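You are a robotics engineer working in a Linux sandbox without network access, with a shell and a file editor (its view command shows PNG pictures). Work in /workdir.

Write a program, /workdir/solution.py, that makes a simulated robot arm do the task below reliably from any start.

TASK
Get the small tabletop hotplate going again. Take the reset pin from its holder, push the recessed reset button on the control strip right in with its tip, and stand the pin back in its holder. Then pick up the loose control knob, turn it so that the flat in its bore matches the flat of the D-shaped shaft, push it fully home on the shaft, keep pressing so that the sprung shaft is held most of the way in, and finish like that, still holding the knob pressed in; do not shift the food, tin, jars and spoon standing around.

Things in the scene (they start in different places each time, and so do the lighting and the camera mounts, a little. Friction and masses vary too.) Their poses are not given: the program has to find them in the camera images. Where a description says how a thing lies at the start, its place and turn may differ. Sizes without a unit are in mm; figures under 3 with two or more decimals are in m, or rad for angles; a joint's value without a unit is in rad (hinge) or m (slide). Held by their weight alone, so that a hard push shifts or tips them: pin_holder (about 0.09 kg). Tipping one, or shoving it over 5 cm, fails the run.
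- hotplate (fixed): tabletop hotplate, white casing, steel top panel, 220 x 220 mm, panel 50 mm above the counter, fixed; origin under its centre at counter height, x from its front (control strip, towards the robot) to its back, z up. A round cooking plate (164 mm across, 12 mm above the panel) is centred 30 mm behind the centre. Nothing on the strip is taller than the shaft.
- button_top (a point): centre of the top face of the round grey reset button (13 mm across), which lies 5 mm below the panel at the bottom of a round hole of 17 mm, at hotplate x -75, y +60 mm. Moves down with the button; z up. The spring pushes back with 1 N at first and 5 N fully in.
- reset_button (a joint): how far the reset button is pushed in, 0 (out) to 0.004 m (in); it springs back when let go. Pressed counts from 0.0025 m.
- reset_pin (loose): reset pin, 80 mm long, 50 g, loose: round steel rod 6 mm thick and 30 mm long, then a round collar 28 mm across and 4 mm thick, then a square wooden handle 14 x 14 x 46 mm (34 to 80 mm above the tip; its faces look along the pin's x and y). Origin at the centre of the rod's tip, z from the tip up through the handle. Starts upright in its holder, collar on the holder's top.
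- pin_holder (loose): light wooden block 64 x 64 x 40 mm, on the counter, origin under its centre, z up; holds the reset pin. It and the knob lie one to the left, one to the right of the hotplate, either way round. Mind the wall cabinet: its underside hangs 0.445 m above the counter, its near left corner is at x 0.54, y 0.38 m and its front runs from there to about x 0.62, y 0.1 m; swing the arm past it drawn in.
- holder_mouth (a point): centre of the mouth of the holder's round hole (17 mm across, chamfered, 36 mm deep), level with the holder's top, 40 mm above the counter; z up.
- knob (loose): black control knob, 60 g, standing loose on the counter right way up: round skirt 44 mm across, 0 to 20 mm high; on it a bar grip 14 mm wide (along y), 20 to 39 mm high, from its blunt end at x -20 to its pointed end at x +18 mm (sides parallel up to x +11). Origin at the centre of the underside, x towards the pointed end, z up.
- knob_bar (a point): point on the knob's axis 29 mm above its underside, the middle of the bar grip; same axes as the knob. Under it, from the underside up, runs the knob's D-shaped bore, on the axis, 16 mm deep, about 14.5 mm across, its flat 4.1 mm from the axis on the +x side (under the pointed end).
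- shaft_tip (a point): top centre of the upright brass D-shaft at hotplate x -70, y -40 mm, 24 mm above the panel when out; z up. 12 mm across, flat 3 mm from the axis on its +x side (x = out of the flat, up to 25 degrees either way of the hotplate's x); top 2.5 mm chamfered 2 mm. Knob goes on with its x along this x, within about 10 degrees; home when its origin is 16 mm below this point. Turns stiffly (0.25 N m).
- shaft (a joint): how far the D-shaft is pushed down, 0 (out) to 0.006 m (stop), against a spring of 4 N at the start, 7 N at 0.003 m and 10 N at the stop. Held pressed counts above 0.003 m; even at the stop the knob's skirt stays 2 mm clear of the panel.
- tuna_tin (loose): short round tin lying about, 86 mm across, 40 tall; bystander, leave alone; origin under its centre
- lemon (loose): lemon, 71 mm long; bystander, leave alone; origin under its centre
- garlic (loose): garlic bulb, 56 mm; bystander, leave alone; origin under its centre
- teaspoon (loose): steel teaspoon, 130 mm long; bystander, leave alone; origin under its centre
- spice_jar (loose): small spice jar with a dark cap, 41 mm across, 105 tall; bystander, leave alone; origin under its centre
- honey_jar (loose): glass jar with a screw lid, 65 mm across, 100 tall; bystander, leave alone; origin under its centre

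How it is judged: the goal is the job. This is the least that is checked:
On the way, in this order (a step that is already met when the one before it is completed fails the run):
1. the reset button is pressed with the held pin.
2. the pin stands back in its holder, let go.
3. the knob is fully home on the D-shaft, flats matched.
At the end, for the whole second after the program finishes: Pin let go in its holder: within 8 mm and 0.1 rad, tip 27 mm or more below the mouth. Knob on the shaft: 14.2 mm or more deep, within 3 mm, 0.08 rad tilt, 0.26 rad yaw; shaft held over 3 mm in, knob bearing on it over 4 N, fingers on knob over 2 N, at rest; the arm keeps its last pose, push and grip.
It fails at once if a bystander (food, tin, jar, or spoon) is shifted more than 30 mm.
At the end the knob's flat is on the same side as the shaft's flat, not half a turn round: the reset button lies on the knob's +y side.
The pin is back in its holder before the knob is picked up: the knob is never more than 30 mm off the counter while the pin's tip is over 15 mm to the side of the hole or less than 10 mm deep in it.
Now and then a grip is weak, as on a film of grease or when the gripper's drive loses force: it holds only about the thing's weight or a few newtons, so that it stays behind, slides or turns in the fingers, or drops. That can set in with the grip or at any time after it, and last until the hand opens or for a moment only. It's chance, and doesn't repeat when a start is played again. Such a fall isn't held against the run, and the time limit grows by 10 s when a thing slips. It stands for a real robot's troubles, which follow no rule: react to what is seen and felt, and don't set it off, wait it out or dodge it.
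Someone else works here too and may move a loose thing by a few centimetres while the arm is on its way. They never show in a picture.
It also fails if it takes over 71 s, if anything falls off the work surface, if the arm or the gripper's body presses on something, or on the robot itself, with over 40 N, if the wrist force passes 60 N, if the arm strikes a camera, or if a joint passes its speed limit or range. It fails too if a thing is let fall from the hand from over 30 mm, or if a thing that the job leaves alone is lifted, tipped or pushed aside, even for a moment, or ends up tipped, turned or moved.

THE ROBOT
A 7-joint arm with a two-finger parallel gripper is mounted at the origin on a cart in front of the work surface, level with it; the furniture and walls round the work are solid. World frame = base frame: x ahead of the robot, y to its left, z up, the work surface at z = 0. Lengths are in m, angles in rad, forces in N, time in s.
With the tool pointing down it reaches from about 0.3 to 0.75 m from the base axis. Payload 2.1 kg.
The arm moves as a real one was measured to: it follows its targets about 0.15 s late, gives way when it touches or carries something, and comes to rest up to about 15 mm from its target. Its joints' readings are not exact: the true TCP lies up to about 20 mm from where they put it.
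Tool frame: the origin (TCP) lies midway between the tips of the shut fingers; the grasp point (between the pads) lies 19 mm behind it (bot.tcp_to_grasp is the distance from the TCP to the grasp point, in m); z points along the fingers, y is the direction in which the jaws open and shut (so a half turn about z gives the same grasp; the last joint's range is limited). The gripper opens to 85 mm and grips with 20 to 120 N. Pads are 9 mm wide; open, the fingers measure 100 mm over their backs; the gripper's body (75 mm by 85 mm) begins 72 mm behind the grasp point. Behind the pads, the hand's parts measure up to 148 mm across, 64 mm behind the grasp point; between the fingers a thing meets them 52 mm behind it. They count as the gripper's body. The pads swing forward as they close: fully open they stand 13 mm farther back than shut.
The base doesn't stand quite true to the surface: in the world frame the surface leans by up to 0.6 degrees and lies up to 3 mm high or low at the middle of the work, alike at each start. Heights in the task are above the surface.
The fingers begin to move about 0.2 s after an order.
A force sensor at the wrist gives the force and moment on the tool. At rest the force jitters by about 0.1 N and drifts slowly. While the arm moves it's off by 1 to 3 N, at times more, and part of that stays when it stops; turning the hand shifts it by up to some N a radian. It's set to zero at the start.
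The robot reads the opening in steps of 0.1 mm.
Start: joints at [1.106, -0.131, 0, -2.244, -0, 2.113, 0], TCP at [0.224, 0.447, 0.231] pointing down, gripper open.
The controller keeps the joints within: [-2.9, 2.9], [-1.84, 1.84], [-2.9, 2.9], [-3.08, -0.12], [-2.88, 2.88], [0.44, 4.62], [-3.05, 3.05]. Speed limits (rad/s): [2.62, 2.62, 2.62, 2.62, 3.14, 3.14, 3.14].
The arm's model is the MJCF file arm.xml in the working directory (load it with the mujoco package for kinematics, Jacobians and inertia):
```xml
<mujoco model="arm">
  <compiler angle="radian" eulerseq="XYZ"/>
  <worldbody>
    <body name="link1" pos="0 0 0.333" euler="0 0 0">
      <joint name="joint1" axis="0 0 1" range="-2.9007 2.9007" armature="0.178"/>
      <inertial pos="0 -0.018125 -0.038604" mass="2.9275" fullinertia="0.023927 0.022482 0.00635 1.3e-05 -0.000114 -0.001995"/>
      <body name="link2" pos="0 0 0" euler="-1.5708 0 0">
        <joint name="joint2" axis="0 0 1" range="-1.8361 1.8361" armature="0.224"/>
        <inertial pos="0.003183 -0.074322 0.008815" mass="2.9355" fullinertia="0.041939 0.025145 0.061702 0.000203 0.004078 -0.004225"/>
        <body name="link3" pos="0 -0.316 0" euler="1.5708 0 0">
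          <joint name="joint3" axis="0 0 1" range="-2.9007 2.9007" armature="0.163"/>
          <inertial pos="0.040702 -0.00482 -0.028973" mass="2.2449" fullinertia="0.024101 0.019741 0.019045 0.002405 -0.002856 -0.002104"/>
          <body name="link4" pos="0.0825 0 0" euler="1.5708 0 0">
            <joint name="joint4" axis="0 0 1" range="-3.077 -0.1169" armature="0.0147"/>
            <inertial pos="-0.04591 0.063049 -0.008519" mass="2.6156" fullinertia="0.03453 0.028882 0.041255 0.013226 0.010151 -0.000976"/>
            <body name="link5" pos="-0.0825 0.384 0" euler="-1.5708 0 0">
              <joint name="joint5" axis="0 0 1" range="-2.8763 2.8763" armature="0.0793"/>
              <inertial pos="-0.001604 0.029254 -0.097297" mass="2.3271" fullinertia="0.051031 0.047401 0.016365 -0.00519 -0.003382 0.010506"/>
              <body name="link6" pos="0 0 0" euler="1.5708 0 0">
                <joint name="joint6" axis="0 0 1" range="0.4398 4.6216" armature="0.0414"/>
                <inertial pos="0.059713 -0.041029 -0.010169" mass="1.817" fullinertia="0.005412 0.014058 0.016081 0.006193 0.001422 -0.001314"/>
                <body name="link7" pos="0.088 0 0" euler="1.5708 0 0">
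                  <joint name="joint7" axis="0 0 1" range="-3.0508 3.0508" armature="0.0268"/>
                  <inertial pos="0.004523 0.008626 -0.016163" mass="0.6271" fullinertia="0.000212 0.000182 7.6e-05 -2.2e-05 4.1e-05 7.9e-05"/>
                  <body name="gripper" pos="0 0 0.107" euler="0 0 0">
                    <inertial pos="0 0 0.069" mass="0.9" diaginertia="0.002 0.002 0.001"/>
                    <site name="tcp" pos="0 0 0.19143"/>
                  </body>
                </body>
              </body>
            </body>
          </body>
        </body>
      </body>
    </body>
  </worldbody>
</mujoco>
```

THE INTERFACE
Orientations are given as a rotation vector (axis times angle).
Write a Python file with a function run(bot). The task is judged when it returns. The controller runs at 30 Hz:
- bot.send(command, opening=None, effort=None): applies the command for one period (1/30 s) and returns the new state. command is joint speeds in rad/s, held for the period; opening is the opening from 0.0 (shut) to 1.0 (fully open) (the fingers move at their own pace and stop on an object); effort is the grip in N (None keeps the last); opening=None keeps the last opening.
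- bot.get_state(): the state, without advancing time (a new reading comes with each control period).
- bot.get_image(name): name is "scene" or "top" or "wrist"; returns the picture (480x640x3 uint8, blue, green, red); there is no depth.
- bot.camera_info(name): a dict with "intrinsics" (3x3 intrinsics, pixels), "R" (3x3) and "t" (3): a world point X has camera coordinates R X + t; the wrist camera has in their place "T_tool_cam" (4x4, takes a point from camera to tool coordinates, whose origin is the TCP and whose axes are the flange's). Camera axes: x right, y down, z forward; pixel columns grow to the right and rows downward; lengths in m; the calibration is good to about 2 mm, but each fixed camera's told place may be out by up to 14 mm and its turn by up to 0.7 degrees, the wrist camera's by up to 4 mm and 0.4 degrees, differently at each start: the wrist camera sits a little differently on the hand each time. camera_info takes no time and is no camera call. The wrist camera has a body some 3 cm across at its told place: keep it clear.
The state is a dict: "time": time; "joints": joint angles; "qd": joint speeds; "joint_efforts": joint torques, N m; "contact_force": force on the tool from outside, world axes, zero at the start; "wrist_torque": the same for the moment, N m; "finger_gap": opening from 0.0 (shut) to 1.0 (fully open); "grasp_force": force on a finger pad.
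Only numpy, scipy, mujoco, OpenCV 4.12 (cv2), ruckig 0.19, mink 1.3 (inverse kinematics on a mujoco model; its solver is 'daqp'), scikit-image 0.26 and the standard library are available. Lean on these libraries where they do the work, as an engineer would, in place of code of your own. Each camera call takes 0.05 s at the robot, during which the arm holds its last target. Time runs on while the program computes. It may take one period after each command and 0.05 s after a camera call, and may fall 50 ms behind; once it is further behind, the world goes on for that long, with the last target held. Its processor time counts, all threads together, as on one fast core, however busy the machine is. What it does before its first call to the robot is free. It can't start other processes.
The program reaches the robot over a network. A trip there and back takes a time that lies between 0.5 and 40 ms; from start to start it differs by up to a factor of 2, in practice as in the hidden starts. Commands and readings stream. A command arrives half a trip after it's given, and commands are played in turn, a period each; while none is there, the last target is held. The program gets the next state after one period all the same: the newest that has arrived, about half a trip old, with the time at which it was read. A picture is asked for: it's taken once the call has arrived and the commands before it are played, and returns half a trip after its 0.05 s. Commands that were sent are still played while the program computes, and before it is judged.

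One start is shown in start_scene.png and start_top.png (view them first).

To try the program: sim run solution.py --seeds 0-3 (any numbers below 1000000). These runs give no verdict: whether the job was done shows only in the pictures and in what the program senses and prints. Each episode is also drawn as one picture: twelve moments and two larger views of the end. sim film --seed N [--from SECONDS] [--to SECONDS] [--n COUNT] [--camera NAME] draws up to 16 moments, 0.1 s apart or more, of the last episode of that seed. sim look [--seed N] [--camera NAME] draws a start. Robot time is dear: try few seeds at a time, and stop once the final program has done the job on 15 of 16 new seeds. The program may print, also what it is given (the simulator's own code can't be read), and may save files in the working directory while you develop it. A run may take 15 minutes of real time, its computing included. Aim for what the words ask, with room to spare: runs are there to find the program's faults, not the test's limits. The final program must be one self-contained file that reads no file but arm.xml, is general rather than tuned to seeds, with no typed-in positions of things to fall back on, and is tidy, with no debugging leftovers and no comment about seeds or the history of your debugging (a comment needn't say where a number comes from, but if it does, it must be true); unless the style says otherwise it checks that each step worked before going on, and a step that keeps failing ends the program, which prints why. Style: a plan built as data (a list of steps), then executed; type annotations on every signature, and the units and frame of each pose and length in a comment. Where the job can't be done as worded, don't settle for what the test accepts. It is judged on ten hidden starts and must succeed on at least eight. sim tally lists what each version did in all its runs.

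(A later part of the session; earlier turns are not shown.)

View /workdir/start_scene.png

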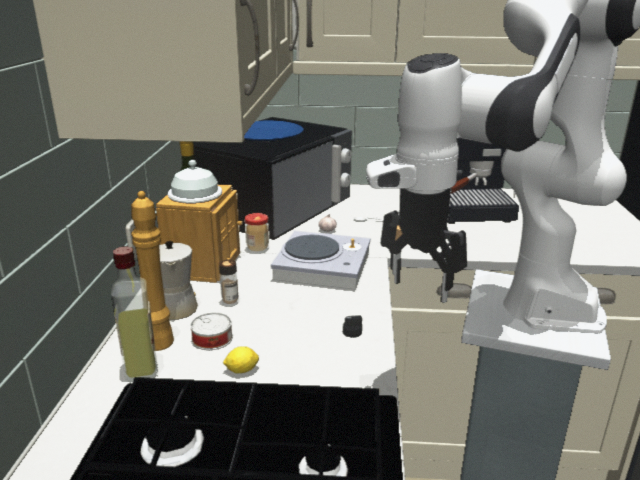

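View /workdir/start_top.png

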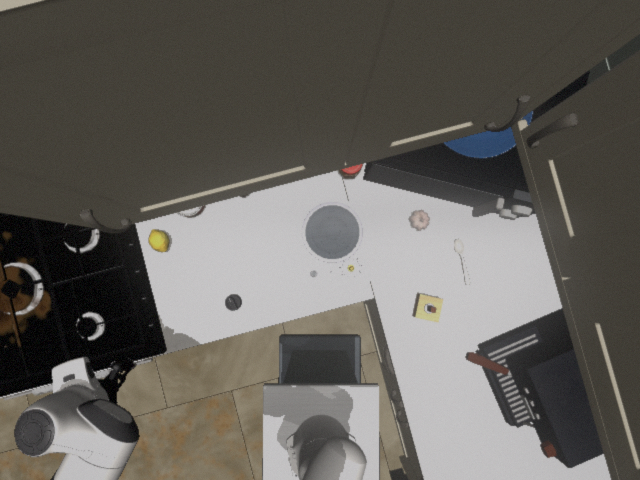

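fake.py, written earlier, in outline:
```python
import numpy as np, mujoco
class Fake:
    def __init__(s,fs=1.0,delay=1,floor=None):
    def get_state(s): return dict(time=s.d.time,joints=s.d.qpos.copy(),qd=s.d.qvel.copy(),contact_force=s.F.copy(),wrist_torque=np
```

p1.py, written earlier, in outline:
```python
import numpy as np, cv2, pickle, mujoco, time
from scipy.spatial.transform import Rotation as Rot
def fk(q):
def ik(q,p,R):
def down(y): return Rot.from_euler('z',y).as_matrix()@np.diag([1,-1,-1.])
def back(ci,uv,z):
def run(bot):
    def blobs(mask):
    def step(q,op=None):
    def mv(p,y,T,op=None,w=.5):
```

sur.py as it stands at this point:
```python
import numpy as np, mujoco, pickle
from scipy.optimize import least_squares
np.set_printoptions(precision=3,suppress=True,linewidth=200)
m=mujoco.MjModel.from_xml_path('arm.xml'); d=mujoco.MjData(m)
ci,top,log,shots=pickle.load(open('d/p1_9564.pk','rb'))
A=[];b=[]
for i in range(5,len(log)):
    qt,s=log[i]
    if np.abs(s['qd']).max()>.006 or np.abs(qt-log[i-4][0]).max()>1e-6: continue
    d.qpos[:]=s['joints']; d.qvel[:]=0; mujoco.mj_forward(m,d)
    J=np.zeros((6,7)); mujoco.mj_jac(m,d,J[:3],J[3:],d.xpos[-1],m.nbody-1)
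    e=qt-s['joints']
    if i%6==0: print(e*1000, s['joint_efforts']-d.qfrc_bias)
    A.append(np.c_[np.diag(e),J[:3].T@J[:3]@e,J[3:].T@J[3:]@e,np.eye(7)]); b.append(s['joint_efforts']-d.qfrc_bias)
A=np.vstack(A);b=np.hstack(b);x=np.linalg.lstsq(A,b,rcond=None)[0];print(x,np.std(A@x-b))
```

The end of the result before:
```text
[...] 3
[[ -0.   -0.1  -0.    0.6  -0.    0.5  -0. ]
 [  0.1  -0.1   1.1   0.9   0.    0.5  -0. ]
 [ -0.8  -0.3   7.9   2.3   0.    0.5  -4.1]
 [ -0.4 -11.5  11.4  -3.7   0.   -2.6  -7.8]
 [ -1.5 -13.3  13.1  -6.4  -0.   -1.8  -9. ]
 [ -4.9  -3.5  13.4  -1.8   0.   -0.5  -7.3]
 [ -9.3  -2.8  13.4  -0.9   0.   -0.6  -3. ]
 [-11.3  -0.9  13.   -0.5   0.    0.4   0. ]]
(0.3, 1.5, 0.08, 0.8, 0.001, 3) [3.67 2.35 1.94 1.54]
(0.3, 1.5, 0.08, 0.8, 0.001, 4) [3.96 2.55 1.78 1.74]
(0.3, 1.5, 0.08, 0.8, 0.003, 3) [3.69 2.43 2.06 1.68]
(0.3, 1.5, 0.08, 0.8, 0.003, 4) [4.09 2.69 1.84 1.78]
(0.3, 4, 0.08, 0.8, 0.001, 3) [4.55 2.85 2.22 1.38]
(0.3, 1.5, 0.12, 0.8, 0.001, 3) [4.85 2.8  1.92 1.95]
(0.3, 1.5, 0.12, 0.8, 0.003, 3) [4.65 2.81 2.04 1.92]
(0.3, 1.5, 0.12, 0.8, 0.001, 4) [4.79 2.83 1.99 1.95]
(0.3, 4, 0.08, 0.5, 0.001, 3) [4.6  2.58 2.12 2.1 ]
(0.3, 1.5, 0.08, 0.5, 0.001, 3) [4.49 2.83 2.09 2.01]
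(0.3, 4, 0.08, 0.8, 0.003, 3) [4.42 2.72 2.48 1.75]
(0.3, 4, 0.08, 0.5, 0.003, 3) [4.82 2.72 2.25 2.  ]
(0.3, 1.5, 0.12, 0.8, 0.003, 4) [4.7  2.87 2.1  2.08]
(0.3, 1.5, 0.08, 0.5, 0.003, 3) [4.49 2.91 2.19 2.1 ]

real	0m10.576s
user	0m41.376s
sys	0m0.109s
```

```bash
cd /workdir; cat > tune.py <<'E'
import numpy as np, mujoco, ruckig, itertools, sys
from fake import Fake
from p1 import fk, ik, down, m, d
from collections import deque
FR=np.array([.8,.9,.9,.7,.7,.8,.35])
def trial(KP,KI,RATE,FF,E0,DL,delay,fs,verbose=False):
    f=Fake(fs,delay); s=f.get_state(); qt=s['joints'].copy(); qr=qt.copy(); H=deque([qr]*(DL+1),maxlen=DL+1); I=np.zeros(7); vp=np.zeros(7); M=np.zeros((7,7))
    cur=np.r_[fk(qr)[0],1.106]; out=[]
    for g in ([.42,0,.11,0],[.49,0,.11,0],[.47,.003,.1,0],[.472,.001,.1,0],[.4,.3,.12,.5],[.4,.3,.05,.5]):
        inp=ruckig.InputParameter(4); inp.current_position=cur; inp.target_position=g; inp.max_velocity=[.4,.4,.3,1.6]; inp.max_acceleration=[1,1,1,4]; inp.max_jerk=[6,6,6,25]; inp.synchronization=ruckig.Synchronization.Phase
        tr=ruckig.Trajectory(4); ruckig.Ruckig(4).calculate(inp,tr); n=int(tr.duration*30)+1; E=[]; 
        for i in range(1,n+31):
            r=np.array(tr.at_time(min(i/30,tr.duration))[0]); q=ik(qr,r[:3],down(r[3])); v=(q-qr)*30; a=(v-vp)*30; vp=v; qr=q; H.append(q)
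            e=H[0]-s['joints']
            fk(q); J=np.zeros((6,7)); mujoco.mj_jac(m,d,J[:3],J[3:],d.xpos[-1],m.nbody-1); mujoco.mj_forward(m,d); Ma=np.zeros(7); mujoco.mj_mulM(m,d,Ma,a)
            K=np.diag([40,30,50,25,35,25,10.])+J.T@np.diag([750]*3+[15]*3)@J
            D=np.diag([4,6,5,5,3,2,1.])+J.T@np.diag([37]*3+[2]*3)@J
            I+=(KI*K@np.clip(e,-.004,.004)+RATE*FR*np.tanh(e/.002))/30
            t=q+KP*e+np.linalg.solve(K,I+Ma+D@v+FF*FR*np.tanh((e+.3*v)/E0))
            s=f.send((t-qt)*30); qt=t; E.append(fk(s['joints'])[0]-np.array(g[:3]))
            if verbose and i%3==0: print(i-n,e*1000,E[-1]*1000)
        cur=np.array(g); E=np.linalg.norm(np.array(E),axis=1)*1000; out.append([E[n+5],E[n+10],E[n+15],E[n+20:].max()])
    out=np.array(out)
    if verbose: print(out)
    return out.mean(0)
if __name__=='__main__':
  np.set_printoptions(precision=2,suppress=True,linewidth=200)
  from multiprocessing import Pool
  P=list(itertools.product((0,.3,.6),(0,1.5),(0,1,2.5),(.5,.7,.9),(.001,.003),(2,3)))
  def g(p): return np.mean([trial(*p,dl,fs) for dl,fs in((2,1.2),(3,.85),(2,.9))],0)
  with Pool(4) as pool: R=pool.map(g,P)
  S=sorted(zip(R,P),key=lambda a:a[0][1:].sum())
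  for r,p in S[:16]: print(p,r)
  trial(*S[0][1],2,1.1,True)
E
time python tune.py
```

```text
(0.3, 0, 1, 0.9, 0.001, 3) [1.19 0.95 0.77 0.66]
(0, 0, 1, 0.9, 0.001, 3) [1.26 0.96 0.79 0.67]
(0, 1.5, 1, 0.9, 0.001, 3) [1.34 1.01 0.72 0.68]
(0.3, 0, 1, 0.7, 0.001, 3) [1.31 0.93 0.82 0.69]
(0.3, 1.5, 0, 0.9, 0.001, 3) [1.12 1.01 0.89 0.82]
(0.3, 1.5, 1, 0.7, 0.001, 3) [1.26 1.14 0.96 0.64]
(0.3, 1.5, 1, 0.9, 0.001, 3) [1.24 1.1  0.97 0.77]
(0.3, 0, 1, 0.9, 0.001, 2) [1.28 1.07 0.94 0.85]
(0, 1.5, 0, 0.9, 0.001, 3) [1.23 1.12 1.   0.91]
(0.3, 0, 1, 0.7, 0.001, 2) [1.54 1.21 0.98 0.84]
(0.3, 0, 0, 0.9, 0.001, 3) [1.02 1.03 1.04 0.98]
(0.3, 0, 0, 0.9, 0.001, 2) [1.09 1.05 1.05 0.98]
(0.3, 0, 2.5, 0.5, 0.001, 3) [1.51 1.05 1.05 0.97]
(0.3, 0, 2.5, 0.7, 0.003, 3) [1.7  1.3  1.   0.82]
(0, 0, 2.5, 0.9, 0.003, 3) [1.8  1.32 0.96 0.87]
(0, 0, 0, 0.9, 0.003, 3) [1.12 1.05 1.05 1.05]
-48 [-0. -0. -0.  0. -0. -0. -0.] [-195.88  446.97  121.15]
-45 [-1.09 -1.51 -0.   -1.75 -0.01  0.92  0.72] [-195.46  445.37  120.35]
-42 [-3.07 -5.89 -0.   -6.43 -0.01  5.65  1.68] [-191.61  435.73  117.17]
-39 [-2.22 -7.89 -0.   -7.81 -0.01  6.79  2.55] [-181.97  415.3   111.49]
-36 [ 0.7  -6.33 -0.   -5.79 -0.01  4.64  3.6 ] [-167.72  384.52  103.66]
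-33 [ 3.62 -2.43 -0.   -2.1  -0.01  1.93  3.71] [-150.52  345.58   93.83]
-30 [ 6.09  1.91 -0.    2.22 -0.01 -1.04  2.87] [-132.99  304.86   83.15]
-27 [ 4.51  3.21 -0.    3.68 -0.01 -3.04  0.3 ] [-116.33  265.8    72.29]
-24 [ 0.82  1.5  -0.    2.36 -0.01 -2.65 -4.64] [-99.54 226.99  61.24]
-21 [-1.13 -0.91 -0.    0.16 -0.01 -0.78 -8.27] [-82.28 187.27  50.52]
-18 [-0.47  0.9  -0.   -0.19 -0.01  2.   -7.24] [-64.73 146.88  40.23]
-15 [ 0.3   0.92 -0.   -0.91 -0.01  2.74 -5.33] [-47.02 106.83  29.25]
-12 [ 0.53 -0.05 -0.    1.07 -0.01 -1.19 -4.19] [-30.05  68.15  17.94]
-9 [ 1.78 -3.92 -0.   -0.33 -0.01 -3.57 -3.27] [-15.47  36.18   8.68]
-6 [ 1.21 -6.75 -0.   -2.77 -0.01 -2.35 -3.36] [-6.04 14.95  2.66]
-3 [-0.4  -5.08 -0.   -2.43 -0.01  0.52 -2.96] [-1.81  3.69 -0.1 ]
0 [-1.25 -0.27 -0.    0.44 -0.01  2.56 -2.53] [-1.3   0.89 -0.34]
3 [-2.13  0.86 -0.    1.14 -0.01  2.6  -1.5 ] [-1.11  0.88 -0.28]
6 [-1.58  0.86 -0.    1.14 -0.01  1.38  0.46] [-0.72  0.48 -0.17]
9 [-0.39  0.86 -0.    1.14 -0.01  0.51  0.66] [-0.59  0.08 -0.13]
12 [-0.15  0.86  0.    1.14 -0.01  0.51  0.66] [-0.59  0.06 -0.13]
15 [-0.15  0.86  0.    1.14 -0.01  0.51  0.66] [-0.59  0.06 -0.13]
18 [-0.15  0.86  0.    1.14 -0.01  0.51  0.66] [-0.59  0.06 -0.13]
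21 [-0.15  0.86  0.    1.14 -0.01  0.51  0.66] [-0.59  0.06 -0.13]
24 [-0.15  0.86  0.    1.14 -0.01  0.51  0.66] [-0.59  0.06 -0.13]
27 [-0.15  0.86  0.    1.14 -0.01  0.51  0.66] [-0.59  0.06 -0.13]
30 [-0.15  0.86  0.    1.14 -0.01  0.51  0.66] [-0.58  0.06 -0.13]
-19 [-0.15  0.86  0.    1.14 -0.01  0.51  0.66] [-70.59   0.06  -0.13]
-16 [-0.15  2.32  0.    2.79 -0.01  0.24  0.66] [-69.01   0.06  -0.1 ]
-13 [-0.15  5.99  0.    6.66 -0.01 -1.92  0.66] [-59.17   0.07   0.28]
-10 [-0.15  4.96  0.    6.16 -0.01 -7.95  0.66] [-39.18   0.07   0.4 ]
-7 [ -0.15  -2.33   0.     0.22  -0.01 -10.76   0.66] [-18.28   0.07  -0.67]
-4 [-0.15 -9.94  0.   -6.16 -0.01 -8.03  0.66] [-3.03  0.07 -2.  ]
-1 [ -0.15 -13.17   0.    -9.03  -0.01  -5.05   0.66] [ 2.2   0.07 -2.37]
2 [-0.15 -8.85  0.   -5.75 -0.01 -2.29  0.66] [ 1.39  0.07 -1.38]
5 [-0.15 -2.78  0.   -2.13 -0.01 -0.44  0.66] [ 0.46  0.07 -0.12]
8 [-0.15  0.31  0.   -0.15 -0.01 -0.3   0.66] [0.17 0.07 0.24]
11 [-0.15  0.48  0.    0.13 -0.01 -0.3   0.66] [0.13 0.07 0.21]
14 [-0.15  0.48  0.    0.13 -0.01 -0.3   0.66] [0.13 0.07 0.21]
17 [-0.15  0.48  0.    0.13 -0.01 -0.3   0.66] [0.13 0.07 0.21]
20 [-0.15  0.48  0.    0.13 -0.01 -0.3   0.66] [0.13 0.07 0.21]
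23 [-0.15  0.48  0.    0.13 -0.01 -0.3   0.66] [0.13 0.07 0.21]
26 [-0.15  0.48  0.    0.13 -0.01 -0.3   0.66] [0.13 0.07 0.21]
29 [-0.15  0.48  0.    0.13 -0.01 -0.3   0.66] [0.13 0.07 0.21]
-12 [-0.14  0.48  0.    0.13 -0.01 -0.3   0.66] [20.13 -2.93 10.21]
-9 [ 0.16 -0.99  0.   -2.24 -0.01  1.77  0.13] [18.09 -2.9   8.99]
-6 [ 1.15 -4.66  0.   -6.89 -0.01  8.97 -1.11] [ 9.92 -2.15  4.47]
-3 [ 0.96 -4.71  0.   -3.7  -0.01  7.24 -1.78] [ 1.19 -0.73 -0.28]
0 [ 0.   -1.96  0.    1.65 -0.01  2.08 -1.89] [-1.68  0.03 -1.41]
3 [-0.1  -0.1   0.    1.68 -0.01  0.03 -1.75] [-0.73  0.04 -0.41]
6 [-0.1   0.64  0.    1.1  -0.01 -0.01 -1.75] [-0.44  0.05 -0.12]
9 [-0.1   0.64  0.    1.08 -0.01 -0.01 -1.75] [-0.44  0.05 -0.12]
12 [-0.1   0.64  0.    1.08 -0.01 -0.01 -1.75] [-0.44  0.05 -0.12]
15 [-0.1   0.64  0.    1.08 -0.01 -0.01 -1.75] [-0.44  0.05 -0.12]
18 [-0.1   0.64  0.    1.08 -0.01 -0.01 -1.75] [-0.44  0.05 -0.12]
21 [-0.1   0.64  0.    1.08 -0.01 -0.01 -1.43] [-0.44  0.05 -0.12]
24 [-0.1   0.64  0.    1.08 -0.01 -0.01 -0.87] [-0.44  0.04 -0.12]
27 [-0.1   0.64  0.    1.08 -0.01 -0.01 -0.81] [-0.44  0.04 -0.12]
30 [-0.1   0.64  0.    1.08 -0.01 -0.01 -0.81] [-0.44  0.04 -0.12]
-4 [-0.1   0.64  0.    1.08 -0.01 -0.01 -0.81] [-2.43  2.04 -0.11]
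-1 [-0.99  1.36  0.    1.9  -0.01 -0.58 -0.09] [-0.9   0.98 -0.03]
2 [ 0.77 -1.22  0.   -0.82 -0.01 -1.4   2.72] [ 0.75 -0.58 -0.27]
5 [ 1.24 -2.33  0.   -1.53 -0.01 -1.4   2.86] [ 0.71 -0.58 -0.38]
8 [ 1.24 -2.33  0.   -1.53 -0.01 -1.4   2.86] [ 0.71 -0.58 -0.38]
11 [ 1.21 -2.33  0.   -1.53 -0.01 -1.4   2.86] [ 0.71 -0.55 -0.38]
14 [ 1.05 -2.33  0.   -1.53 -0.01 -1.36  2.86] [ 0.67 -0.46 -0.4 ]
17 [ 0.88 -2.33  0.   -1.53 -0.01 -0.84  2.85] [ 0.49 -0.4  -0.45]
20 [ 0.86 -2.33  0.   -1.53 -0.01 -0.57  2.4 ] [ 0.47 -0.4  -0.45]
23 [ 0.86 -2.19  0.   -1.49 -0.01 -0.57  1.55] [ 0.47 -0.4  -0.37]
26 [ 0.79 -1.66  0.   -1.1  -0.01 -0.57  0.86] [ 0.33 -0.35 -0.26]
29 [ 0.66 -0.88  0.   -0.47 -0.01 -0.57  0.81] [ 0.2  -0.29 -0.13]
-37 [ 0.62 -0.5   0.   -0.32 -0.01 -0.57  0.81] [  72.23 -299.27  -20.06]
-34 [ 1.25 -0.89  0.   -0.6  -0.01 -0.59  0.26] [  71.71 -297.42  -20.04]
-31 [ 2.51 -1.22  0.   -0.62 -0.01 -0.   -1.  ] [  68.84 -287.77  -19.51]
-28 [ 1.38 -0.33  0.   -0.83 -0.01  3.8  -2.39] [  63.31 -266.89  -17.82]
-25 [-1.19  1.4   0.   -0.65 -0.01  5.36 -3.64] [  56.03 -235.89  -15.21]
-22 [-3.34  2.75  0.    0.19 -0.01  3.82 -3.84] [  47.02 -197.27  -12.42]
-19 [-4.73  2.84  0.    1.66 -0.01  0.44 -3.07] [  37.22 -157.22  -10.17]
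-16 [-2.38  3.33  0.    3.64 -0.01 -2.27 -0.14] [  27.97 -118.75   -7.7 ]
-13 [ 1.    2.87  0.    3.24 -0.01 -2.45  3.12] [ 19.23 -80.26  -5.02]
-10 [ 0.15  0.86  0.    0.2  -0.01 -0.13  3.05] [ 10.96 -44.91  -2.73]
-7 [-2.39 -1.68  0.   -2.73 -0.01  2.28  1.05] [  4.51 -19.4   -1.47]
-4 [-2.28 -2.32  0.   -2.4  -0.01  2.3   0.36] [ 0.84 -5.21 -0.86]
-1 [-0.66 -0.71  0.    0.16 -0.01  0.35  0.84] [-0.27 -0.93 -0.44]
2 [ 1.1   0.64  0.    1.9  -0.01 -0.37  1.16] [-0.27 -0.89 -0.42]
5 [ 1.08  0.64  0.    1.9  -0.01 -0.37  1.16] [-0.3  -0.85 -0.41]
8 [ 0.71  0.64  0.    1.8  -0.01 -0.37  0.67] [-0.37 -0.62 -0.35]
11 [ 0.38  0.64  0.    1.59 -0.01 -0.37  0.35] [-0.33 -0.48 -0.27]
14 [ 0.38  0.64  0.    1.43 -0.01 -0.37  0.35] [-0.28 -0.44 -0.22]
17 [ 0.38  0.64  0.    1.37 -0.01 -0.37  0.35] [-0.26 -0.43 -0.2 ]
20 [ 0.38  0.64  0.    1.32 -0.01 -0.37  0.35] [-0.23 -0.41 -0.17]
23 [ 0.38  0.64  0.    1.21 -0.01 -0.37  0.35] [-0.18 -0.37 -0.12]
26 [ 0.38  0.64  0.    1.09 -0.01 -0.37  0.35] [-0.14 -0.34 -0.08]
29 [ 0.38  0.64  0.    1.04 -0.01 -0.37  0.35] [-0.13 -0.33 -0.07]
-19 [ 0.38  0.64  0.    1.02 -0.01 -0.37  0.35] [-0.12 -0.32 69.94]
-16 [ 0.38  1.69  0.    0.32 -0.01  2.21  0.35] [-0.56 -0.65 68.62]
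-13 [ 0.38  3.99  0.   -3.4  -0.01 13.47  0.35] [-0.93 -0.93 60.22]
-10 [ 0.38  2.67  0.   -5.01 -0.01 14.63  0.35] [-0.58 -0.67 41.52]
-7 [ 0.38 -4.02  0.   -4.63 -0.01  7.27  0.35] [-0.25 -0.42 19.36]
-4 [  0.38 -11.08   0.    -5.56  -0.01   0.6    0.35] [ 0.31 -0.    2.63]
-1 [  0.38 -13.16   0.    -6.8   -0.01  -1.88   0.35] [ 0.88  0.42 -2.56]
2 [ 0.38 -7.14  0.   -6.38 -0.01  0.6   0.35] [ 1.47  0.87 -0.24]
5 [ 0.38  0.96  0.   -2.24 -0.01  0.62  0.35] [0.84 0.39 1.48]
8 [ 0.38  3.73  0.    1.85 -0.01  0.62  0.35] [-0.42 -0.55  0.81]
11 [ 0.38  2.51  0.    2.7  -0.01  0.62  0.35] [-0.84 -0.86 -0.05]
14 [ 0.38  1.01  0.    2.32 -0.01  0.62  0.35] [-0.8  -0.84 -0.44]
17 [ 0.37  0.3   0.    1.24 -0.01  0.62  0.35] [-0.41 -0.54 -0.25]
20 [ 0.37  0.3   0.    0.57 -0.01  0.62  0.35] [-0.22 -0.4  -0.1 ]
23 [ 0.37  0.3   0.    0.54 -0.01  0.62  0.35] [-0.22 -0.4  -0.1 ]
26 [ 0.37  0.3   0.    0.54 -0.01  0.62  0.25] [-0.22 -0.4  -0.1 ]
29 [ 0.37  0.3   0.    0.54 -0.01  0.62  0.22] [-0.23 -0.39 -0.1 ]
[[0.88 0.6  0.6  0.6 ]
 [0.37 0.26 0.26 0.26]
 [0.46 0.46 0.46 0.46]
 [1.   0.98 0.81 0.76]
 [0.94 0.64 0.55 0.48]
 [1.47 1.2  0.91 0.47]]

real	0m52.372s
user	3m19.947s
sys	0m0.092s
```

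```bash
cd /workdir; mkdir -p src; cat > src/a_head.py <<'E'
"""Reset the hotplate with the pin, stand the pin back, then fit the knob and hold it in.

Units: m, rad, N, s; image positions in pixels (column, row).
Frames: "world" is the base frame as the joint readings give it. Whatever the hand has to
meet is measured with the wrist camera close by, so the readings' error cancels out.
A pose is [x, y, z, yaw, pitch, roll]: an origin and intrinsic Z-Y-X angles, world frame
unless stated. The "hand" frame is the tool frame turned half a turn about its x, so that
the hand's z is up, and its angles are zero, when the fingers point straight down.
"""
from __future__ import annotations

from collections import deque
from dataclasses import dataclass, field
from functools import cached_property
from typing import Any, Callable, Sequence

import cv2
import mink
import mujoco
import numpy as np
import ruckig
from scipy.ndimage import map_coordinates
from scipy.optimize import least_squares
from scipy.spatial.transform import Rotation

Array = np.ndarray
cv2.setNumThreads(1)


class StepFailed(Exception):
    """A step did not do its job; the message says why."""


# ---------------------------------------------------------------- geometry

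def pose(xyz: Sequence[float], yaw: float = 0.0, pitch: float = 0.0, roll: float = 0.0) -> Array:
    """Pose from an origin (m) and angles (rad)."""
    return np.array([*xyz, yaw, pitch, roll], float)


def matrix(p: Array) -> Array:
    """4x4 transform of a pose."""
    T = np.eye(4)
    T[:3, :3] = Rotation.from_euler("ZYX", p[3:]).as_matrix()
    T[:3, 3] = p[:3]
    return T


def apply(T: Array, points: Array | Sequence[float]) -> Array:
    """Points (m) taken through a 4x4 transform."""
    return np.asarray(points) @ T[:3, :3].T + T[:3, 3]


def wrap(angle: float, period: float = 2 * np.pi) -> float:
    """The equivalent angle (rad) nearest to zero."""
    return (angle + period / 2) % period - period / 2


def circle(radius: float, count: int = 32) -> Array:
    """Points (m) on a circle about the origin."""
    a = np.linspace(0, 2 * np.pi, count, endpoint=False)
    return radius * np.c_[np.cos(a), np.sin(a)]


def rectangle(x0: float, x1: float, y0: float, y1: float) -> Array:
    """Corners (m) of an axis-aligned rectangle."""
    return np.array([[x0, y0], [x1, y0], [x1, y1], [x0, y1]])


def prism(section: Array, *heights: float) -> Array:
    """Vertices (m) of a section repeated at the given heights."""
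    return np.vstack([np.c_[section, np.full(len(section), z)] for z in heights])


def d_section(radius: float, flat: float) -> Array:
    """Circle (m) cut flat on its +x side."""
    a = np.arccos(flat / radius)
    a = np.linspace(a, 2 * np.pi - a, 16)
    return radius * np.c_[np.cos(a), np.sin(a)]


# Sizes in m, each in the thing's own frame as the task defines it.
PANEL_Z = 0.050
PLATE_CENTRE = np.array([0.030, 0.0, 0.062])
PLATE_RADIUS = 0.082
BUTTON_TOP = np.array([-0.075, 0.060, 0.045])
BUTTON_TRAVEL = 0.004
SHAFT_TIP = np.array([-0.070, -0.040, 0.074])
SHAFT_TRAVEL = 0.006
BORE_DEPTH = 0.016
HOLDER_TOP = 0.040
COLLAR_UNDER, COLLAR_TOP, PIN_LENGTH = 0.030, 0.034, 0.080
SKIRT_TOP, BAR_TOP = 0.020, 0.039
GRIP_WIDTH = 0.014      # of the pin's handle and of the knob's bar
FULL_OPENING = 0.0854

# Shapes as lists of convex parts, vertices in m. The holder's frame is at its mouth and
# the shaft's at its tip; the shaft stands in a flat brass bush.
HOLDER = [prism(rectangle(-0.032, 0.032, -0.032, 0.032), -HOLDER_TOP, 0.0)]
HANDLE = [prism(rectangle(-0.007, 0.007, -0.007, 0.007), COLLAR_TOP, PIN_LENGTH)]
COLLAR = [prism(circle(0.014), COLLAR_UNDER, COLLAR_TOP)]
SKIRT = [prism(circle(0.022), 0.0, SKIRT_TOP)]
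BAR = [prism(np.array([[-0.020, -0.007], [0.011, -0.007], [0.018, 0.0], [0.011, 0.007],
                       [-0.020, 0.007]]), SKIRT_TOP, BAR_TOP)]
SHAFT = [np.vstack([prism(d_section(0.006, 0.003), -0.024, -0.0025),
                    prism(d_section(0.004, 0.001), 0.0)]),
         prism(circle(0.009), -0.024, -0.023)]
PLATE = [prism(circle(PLATE_RADIUS, 48) + PLATE_CENTRE[:2], 0.053, PLATE_CENTRE[2])]
# The fully open pads, hand frame.
PADS = [prism(rectangle(-0.0045, 0.0045, s * FULL_OPENING / 2, s * (FULL_OPENING / 2 + 0.006)),
              0.013, 0.040) for s in (-1, 1)]

E
cat > src/b_vis.py <<'E'

# ---------------------------------------------------------------- vision

@dataclass
class View:
    """A picture and the camera that took it."""
    image: Array        # blue, green, red
    K: Array            # intrinsics, pixels
    camera: Array       # 4x4, camera to world, m

    def project(self, points: Array) -> Array:
        """Pixels of world points (m)."""
        p = (points - self.camera[:3, 3]) @ self.camera[:3, :3] @ self.K.T
        return p[..., :2] / p[..., 2:]

    @cached_property
    def colour(self) -> Array:
        """The picture as floats, lightly smoothed."""
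        return cv2.GaussianBlur(self.image.astype(np.float32), (3, 3), 0.6)

    @cached_property
    def dark(self) -> Array:
        """Cue for dark things: minus the logarithm of the brightness."""
        return -np.log(cv2.cvtColor(self.colour, cv2.COLOR_BGR2GRAY) + 10)

    @cached_property
    def warm(self) -> Array:
        """Cue for wood and brass that shadows hardly change: red over blue."""
        blue, _, red = cv2.split(self.colour)
        return np.log((red + 12) / (blue + 12))


def sample(image: Array, pixels: Array) -> Array:
    """Interpolated values of a one-channel image."""
    return map_coordinates(image, [pixels[..., 1], pixels[..., 0]], order=1, mode="nearest")


def spot(view: View, cue: str, radii: tuple[float, float, float], centre: Array,
         span: float) -> tuple[Array, float]:
    """Find a ring that stands out in a cue, in a level square about a world point.

    radii (m): inside and outside of the ring, and outside of its surround. span (m): half
    the square's side. Returns the ring's centre (world, m) and the match's correlation.
    """
    cell = max(radii[1] / 25, span / 150)
    k = int(radii[2] / cell)
    n = int(span / cell) + k
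    grid = np.moveaxis(np.mgrid[-n:n + 1, -n:n + 1, 0:1][..., 0], 0, -1) * cell + centre
    pixels = view.project(grid).astype(np.float32)
    patch = cv2.remap(getattr(view, cue), pixels, None, cv2.INTER_LINEAR,
                      borderMode=cv2.BORDER_REPLICATE)
    r = np.hypot(*np.mgrid[-k:k + 1, -k:k + 1]) * cell
    ring = ((r >= radii[0]) & (r < radii[1])).astype(np.float32)
    _, score, _, (col, row) = cv2.minMaxLoc(cv2.matchTemplate(patch, ring, cv2.TM_CCOEFF_NORMED))
    return grid[row + k, col + k], score


def outline(view: View, shape: list[Array], T: Array) -> tuple[Array, Array]:
    """Points (shape frame, m) along a shape's silhouette, and their outward image normals."""
    hulls = []
    for part in shape:
        pixels = view.project(apply(T, part)).astype(np.float32)
        order = cv2.convexHull(pixels, returnPoints=False).ravel()
        side = np.roll(pixels[order], -1, axis=0) - pixels[order]
        length = np.linalg.norm(side, axis=1) + 1e-9
        hulls.append((part[order], pixels[order], length, side[:, ::-1] * [1, -1] / length[:, None]))
    points, normals = [], []
    for i, (vertices, _, length, normal) in enumerate(hulls):
        knots = np.r_[0, np.cumsum(length)]
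        along = np.arange(0, knots[-1], max(1.0, knots[-1] / 160))
        p = np.column_stack([np.interp(along, knots, np.r_[v, v[0]]) for v in vertices.T])
        pixels = view.project(apply(T, p))
        free = np.ones(len(p), bool)
        for _, corners, _, other in hulls[:i] + hulls[i + 1:]:
            free &= (pixels @ other.T - (corners * other).sum(1)).max(1) > 0.5
        points.append(p[free])
        normals.append(normal[np.searchsorted(knots, along, "right") - 1][free])
    return np.vstack(points), np.vstack(normals)


def find_edges(view: View, cue: str, pixels: Array, normals: Array,
               reach: float) -> tuple[Array, Array]:
    """Search along normals for where a cue drops; return the edge pixels and the drops."""
    step, half = 0.5, 4
    offsets = np.arange(-reach - half * step, reach + half * step + 0.01, step)
    lines = pixels[:, None] + offsets[:, None] * normals[:, None]
    profile = sample(getattr(view, cue), lines)
    drop = profile[:, :-2 * half] - profile[:, 2 * half:]
    best = drop.argmax(1)
    rows = np.arange(len(pixels))
    # The cues are not linear in the light, so the edge is placed by how the colours mix.
    across = lines[rows[:, None], best[:, None] + np.arange(2 * half + 1)].astype(np.float32)
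    colours = cv2.remap(view.colour, across, None, cv2.INTER_LINEAR)
    colours = colours - colours[:, -1:]
    share = (colours * colours[:, :1]).sum(2) / ((colours[:, :1] ** 2).sum(2) + 1e-3)
    offset = offsets[best] + step * (share.clip(0, 1).sum(1) - 0.5)
    inside = ((pixels > 4) & (pixels < np.array(view.image.shape[1::-1]) - 5)).all(1)
    return pixels + offset[:, None] * normals, drop[rows, best] * inside


@dataclass
class Target:
    """One shape in one picture, as evidence for a pose."""
    view: View
    shape: list[Array]
    cue: str
    # Which outline points to use, from their places (shape frame, m) and image normals.
    keep: Callable[[Array, Array], Array] | None = None


def fit(targets: list[Target], guess: Array, spread: Sequence[float],
        reaches: Sequence[float] = (8, 4, 2)) -> tuple[Array, float]:
    """Pose at which the shapes' outlines lie on edges, and the share of outline that does.

    spread: how far each pose entry may be from the guess (m, rad); zero fixes the entry.
    reaches: the edge search's range in each round (pixels).
    """
    spread = np.asarray(spread, float)
    free = spread > 0
    current, support = guess.copy(), 0.0
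    for reach in reaches:
        T, matches, total = matrix(current), [], 0
        for t in targets:
            points, normals = outline(t.view, t.shape, T)
            if t.keep:
                use = t.keep(points, normals)
                points, normals = points[use], normals[use]
            if len(points):
                edges, drop = find_edges(t.view, t.cue, t.view.project(apply(T, points)), normals, reach)
                clear = drop > max(0.12, 0.3 * np.percentile(drop, 75))
                matches.append((t.view, points[clear], normals[clear], edges[clear]))
                total += len(points)
        if sum(len(m[1]) for m in matches) < 8:
            return current, 0.0

        def residuals(x: Array) -> Array:
            p = guess.copy()
            p[free] += x * spread[free]
            M = matrix(p)
            misses = [((v.project(apply(M, pts)) - e) * n).sum(1) for v, pts, n, e in matches]
            return np.concatenate([*misses, x])

        result = least_squares(residuals, (current - guess)[free] / spread[free], loss="cauchy",
                               f_scale=reach / 4, max_nfev=8)
        current[free] = guess[free] + result.x * spread[free]
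        support = np.sum(np.abs(result.fun[:-free.sum()]) < 0.8) / total
    return current, support


def fit_turned(targets: list[Target], guess: Array, spread: Sequence[float],
               yaws: Sequence[float]) -> tuple[Array, float]:
    """The best of the fits that start from the guess turned by each of the yaws (rad)."""
    fits = [fit(targets, guess + pose((0, 0, 0), yaw), spread) for yaw in yaws]
    return max(fits, key=lambda f: f[1])


def pointer_yaw(view: View, knob: Array) -> tuple[float, float]:
    """Yaw (world, rad) of the white line at the bar's pointed end, and its contrast."""
    yaws = np.radians(np.arange(-180, 180, 2))
    along = np.c_[np.cos(yaws), np.sin(yaws), 0 * yaws][:, None]
    across = np.c_[-np.sin(yaws), np.cos(yaws), 0 * yaws][:, None]
    line = knob[:3] + [0, 0, BAR_TOP] + along * np.linspace(0.008, 0.014, 7)[:, None]
    left, middle, right = (sample(view.dark, view.project(line + across * side))
                           for side in (-0.0025, 0, 0.0025))
    contrast = (np.minimum(left, right) - middle).mean(1)
    return yaws[contrast.argmax()], contrast.max()

E
cat > vt.py <<'E'
import pickle,time
exec(open('src/a_head.py').read()+open('src/b_vis.py').read())
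from p1 import fk
np.set_printoptions(precision=4,suppress=True,linewidth=200)
ci,top,log,shots=pickle.load(open('d/p1_9564.pk','rb'))
K=ci['wrist']['intrinsics']; FL=np.diag([1,-1,-1,1.]); HC=FL@ci['wrist']['T_tool_cam']
def hand(s):
    p,R=fk(s['joints']);T=np.eye(4);T[:3,:3]=R;T[:3,3]=p;return T@FL
tiles=[]
def draw(v,shapes,r=60):
    P=np.vstack([v.project(apply(matrix(p),outline(v,s,matrix(p))[0])) for s,p in shapes]); c=P.mean(0); r=np.abs(P-c).max()+8; k=200/r
    a=cv2.warpAffine((255*(v.image/255.)**.6).astype(np.uint8),np.array([[k,0,200-k*c[0]],[0,k,200-k*c[1]]]),(400,400),flags=cv2.INTER_CUBIC)
    for q in (P-c)*k+200: cv2.circle(a,(int(q[0]),int(q[1])),1,(0,255,0),-1)
    tiles.append(a)
def padkeep(p,n): return ((np.abs(p[:,1])<FULL_OPENING/2+1e-4)&(p[:,2]<.035))|((p[:,2]<.0131)&(np.abs(p[:,1])<FULL_OPENING/2+.004))
for i in (0,1,2,5,6,7,8):
    v=View(shots[i][1],K,HC); r=fit([Target(v,PADS,'dark',padkeep)],np.zeros(6),[.004]*3+[0]*3,(12,6,3,2)); print(shots[i][0],r)
draw(v,[(PADS,r[0])])
HC=np.linalg.inv(matrix(r[0]))@HC
V=[View(s[1],K,hand(s[2])@HC) for s in shots]
for i in (0,1,2):
    t=time.time(); c,sc=spot(V[i],'warm',(0,.034,.046),np.array([.42,.25,.04]),.06)
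    h=fit_turned([Target(V[i],HOLDER,'warm')],pose(c),[.01,.01,.01,.5,0,0],(-.52,0,.52))
    p=fit_turned([Target(V[i],HANDLE,'dark')],pose(h[0][:3]-[0,0,.03]),[.004,.004,.001,.5,0,0],(-.52,0,.52))
    print(c,sc,h,p,time.time()-t); draw(V[i],[(HOLDER,h[0]),(HANDLE,p[0])])
for i in (7,8):
    c,sc=spot(V[i],'dark',(0,.023,.036),np.array([.43,-.25,.012]),.06)
    k=fit([Target(V[i],SKIRT,'dark')],pose(c-[0,0,.012]),[.01,.01,.01,0,0,0]); y=pointer_yaw(V[i],k[0])
    k2=fit([Target(V[i],SKIRT+BAR,'dark')],pose(k[0][:3],y[0]),[.01,.01,.01,.1,0,0],(3,2))
    print(c,sc,k,y,k2); draw(V[i],[(SKIRT+BAR,k2[0])])
for i in (2,5,6):
    c,sc=spot(V[i],'warm',(0,.009,.018),np.array([.48,.02,.056]),.05)
    k=fit_turned([Target(V[i],SHAFT,'warm')],pose(c+[0,0,.018]),[.01,.01,.003,.5,0,0],(-.3,.3)); print(c,sc,k); draw(V[i],[(SHAFT,k[0])])
    p=fit([Target(V[i],PLATE,'dark')],pose([.555,.085,0]),[.01,.01,.01,0,0,0],(20,10,4,2)); print('plate',p,np.linalg.norm((p[0][:3]+PLATE_CENTRE-k[0][:3])[:2])); draw(V[i],[(PLATE,p[0])])
print(fit([Target(V[i],SHAFT,'warm') for i in (2,5,6)],k[0],[.01,.01,.01,.5,0,0]))
cv2.imwrite('m.png',np.vstack([np.hstack(tiles[i:i+4]) for i in (0,4,8)]))
E
python vt.py
```

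View /workdir/m.png

```text
hold_hi (array([ 0.0015, -0.003 ,  0.0019,  0.    ,  0.    ,  0.    ]), np.float64(0.8389830508474576))
hold_lo (array([ 0.0016, -0.003 ,  0.0022,  0.    ,  0.    ,  0.    ]), np.float64(0.9152542372881356))
plate_hi (array([ 0.0015, -0.003 ,  0.0021,  0.    ,  0.    ,  0.    ]), np.float64(0.8898305084745762))
shaft_lo (array([ 0.0015, -0.0031,  0.002 ,  0.    ,  0.    ,  0.    ]), np.float64(0.8813559322033898))
shaft_lo2 (array([ 0.0015, -0.003 ,  0.0022,  0.    ,  0.    ,  0.    ]), np.float64(0.8813559322033898))
knob_hi (array([ 0.0015, -0.003 ,  0.0022,  0.    ,  0.    ,  0.    ]), np.float64(0.9152542372881356))
knob_lo (array([ 0.0015, -0.003 ,  0.0023,  0.    ,  0.    ,  0.    ]), np.float64(0.9067796610169492))
[0.4499 0.2269 0.04  ] 0.613774836063385 (array([0.4485, 0.2272, 0.0452, 0.0188, 0.    , 0.    ]), np.float64(0.975)) (array([ 0.4564,  0.2247, -0.0048, -0.1929,  0.    ,  0.    ]), np.float64(0.9274193548387096)) 0.05416226387023926
[0.4486 0.2282 0.04  ] 0.5714657306671143 (array([0.4469, 0.2285, 0.0455, 0.021 , 0.    , 0.    ]), np.float64(0.9375)) (array([ 0.4464,  0.2288,  0.0123, -0.2679,  0.    ,  0.    ]), np.float64(0.75625)) 0.055884361267089844
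[0.4458 0.2242 0.04  ] 0.6578922271728516 (array([0.4468, 0.2243, 0.0421, 0.0245, 0.    , 0.    ]), np.float64(0.85)) (array([ 0.4478,  0.2305, -0.    , -0.1924,  0.    ,  0.    ]), np.float64(0.9290780141843972)) 0.05582618713378906
[ 0.4466 -0.2905  0.012 ] 0.8842025995254517 (array([ 0.4479, -0.2912, -0.0033,  0.    ,  0.    ,  0.    ]), np.float64(0.84375)) (np.float64(-0.17453292519943295), np.float32(1.3214257)) (array([ 0.4478, -0.2911, -0.003 , -0.1129,  0.    ,  0.    ]), np.float64(0.8795180722891566))
[ 0.4466 -0.2877  0.012 ] 0.8371710777282715 (array([ 0.4484, -0.2891, -0.0018,  0.    ,  0.    ,  0.    ]), np.float64(0.8)) (np.float64(-0.17453292519943295), np.float32(1.6111165)) (array([ 0.4482, -0.289 , -0.0013, -0.1273,  0.    ,  0.    ]), np.float64(0.8505747126436781))
[0.5196 0.0081 0.056 ] 0.7954017519950867 (array([0.521 , 0.0068, 0.0741, 0.1274, 0.    , 0.    ]), np.float64(1.0))
plate (array([0.5488, 0.0824, 0.0143, 0.    , 0.    , 0.    ]), np.float64(0.1125)) 0.09518539477433897
[0.5174 0.0092 0.056 ] 0.878529965877533 (array([0.5194, 0.0077, 0.0722, 0.0811, 0.    , 0.    ]), np.float64(0.9807692307692307))
plate (array([0.5486, 0.086 , 0.0059, 0.    , 0.    , 0.    ]), np.float64(0.06875)) 0.09815509673776014
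[0.5182 0.0096 0.056 ] 0.7785720229148865 (array([0.5197, 0.0089, 0.075 , 0.0942, 0.    , 0.    ]), np.float64(1.0))
plate (array([ 0.5722,  0.0813, -0.01  ,  0.    ,  0.    ,  0.    ]), np.float64(0.0875)) 0.10976259388264753
(array([0.5163, 0.0107, 0.0818, 0.2763, 0.    , 0.    ]), np.float64(0.7092651757188498))
```

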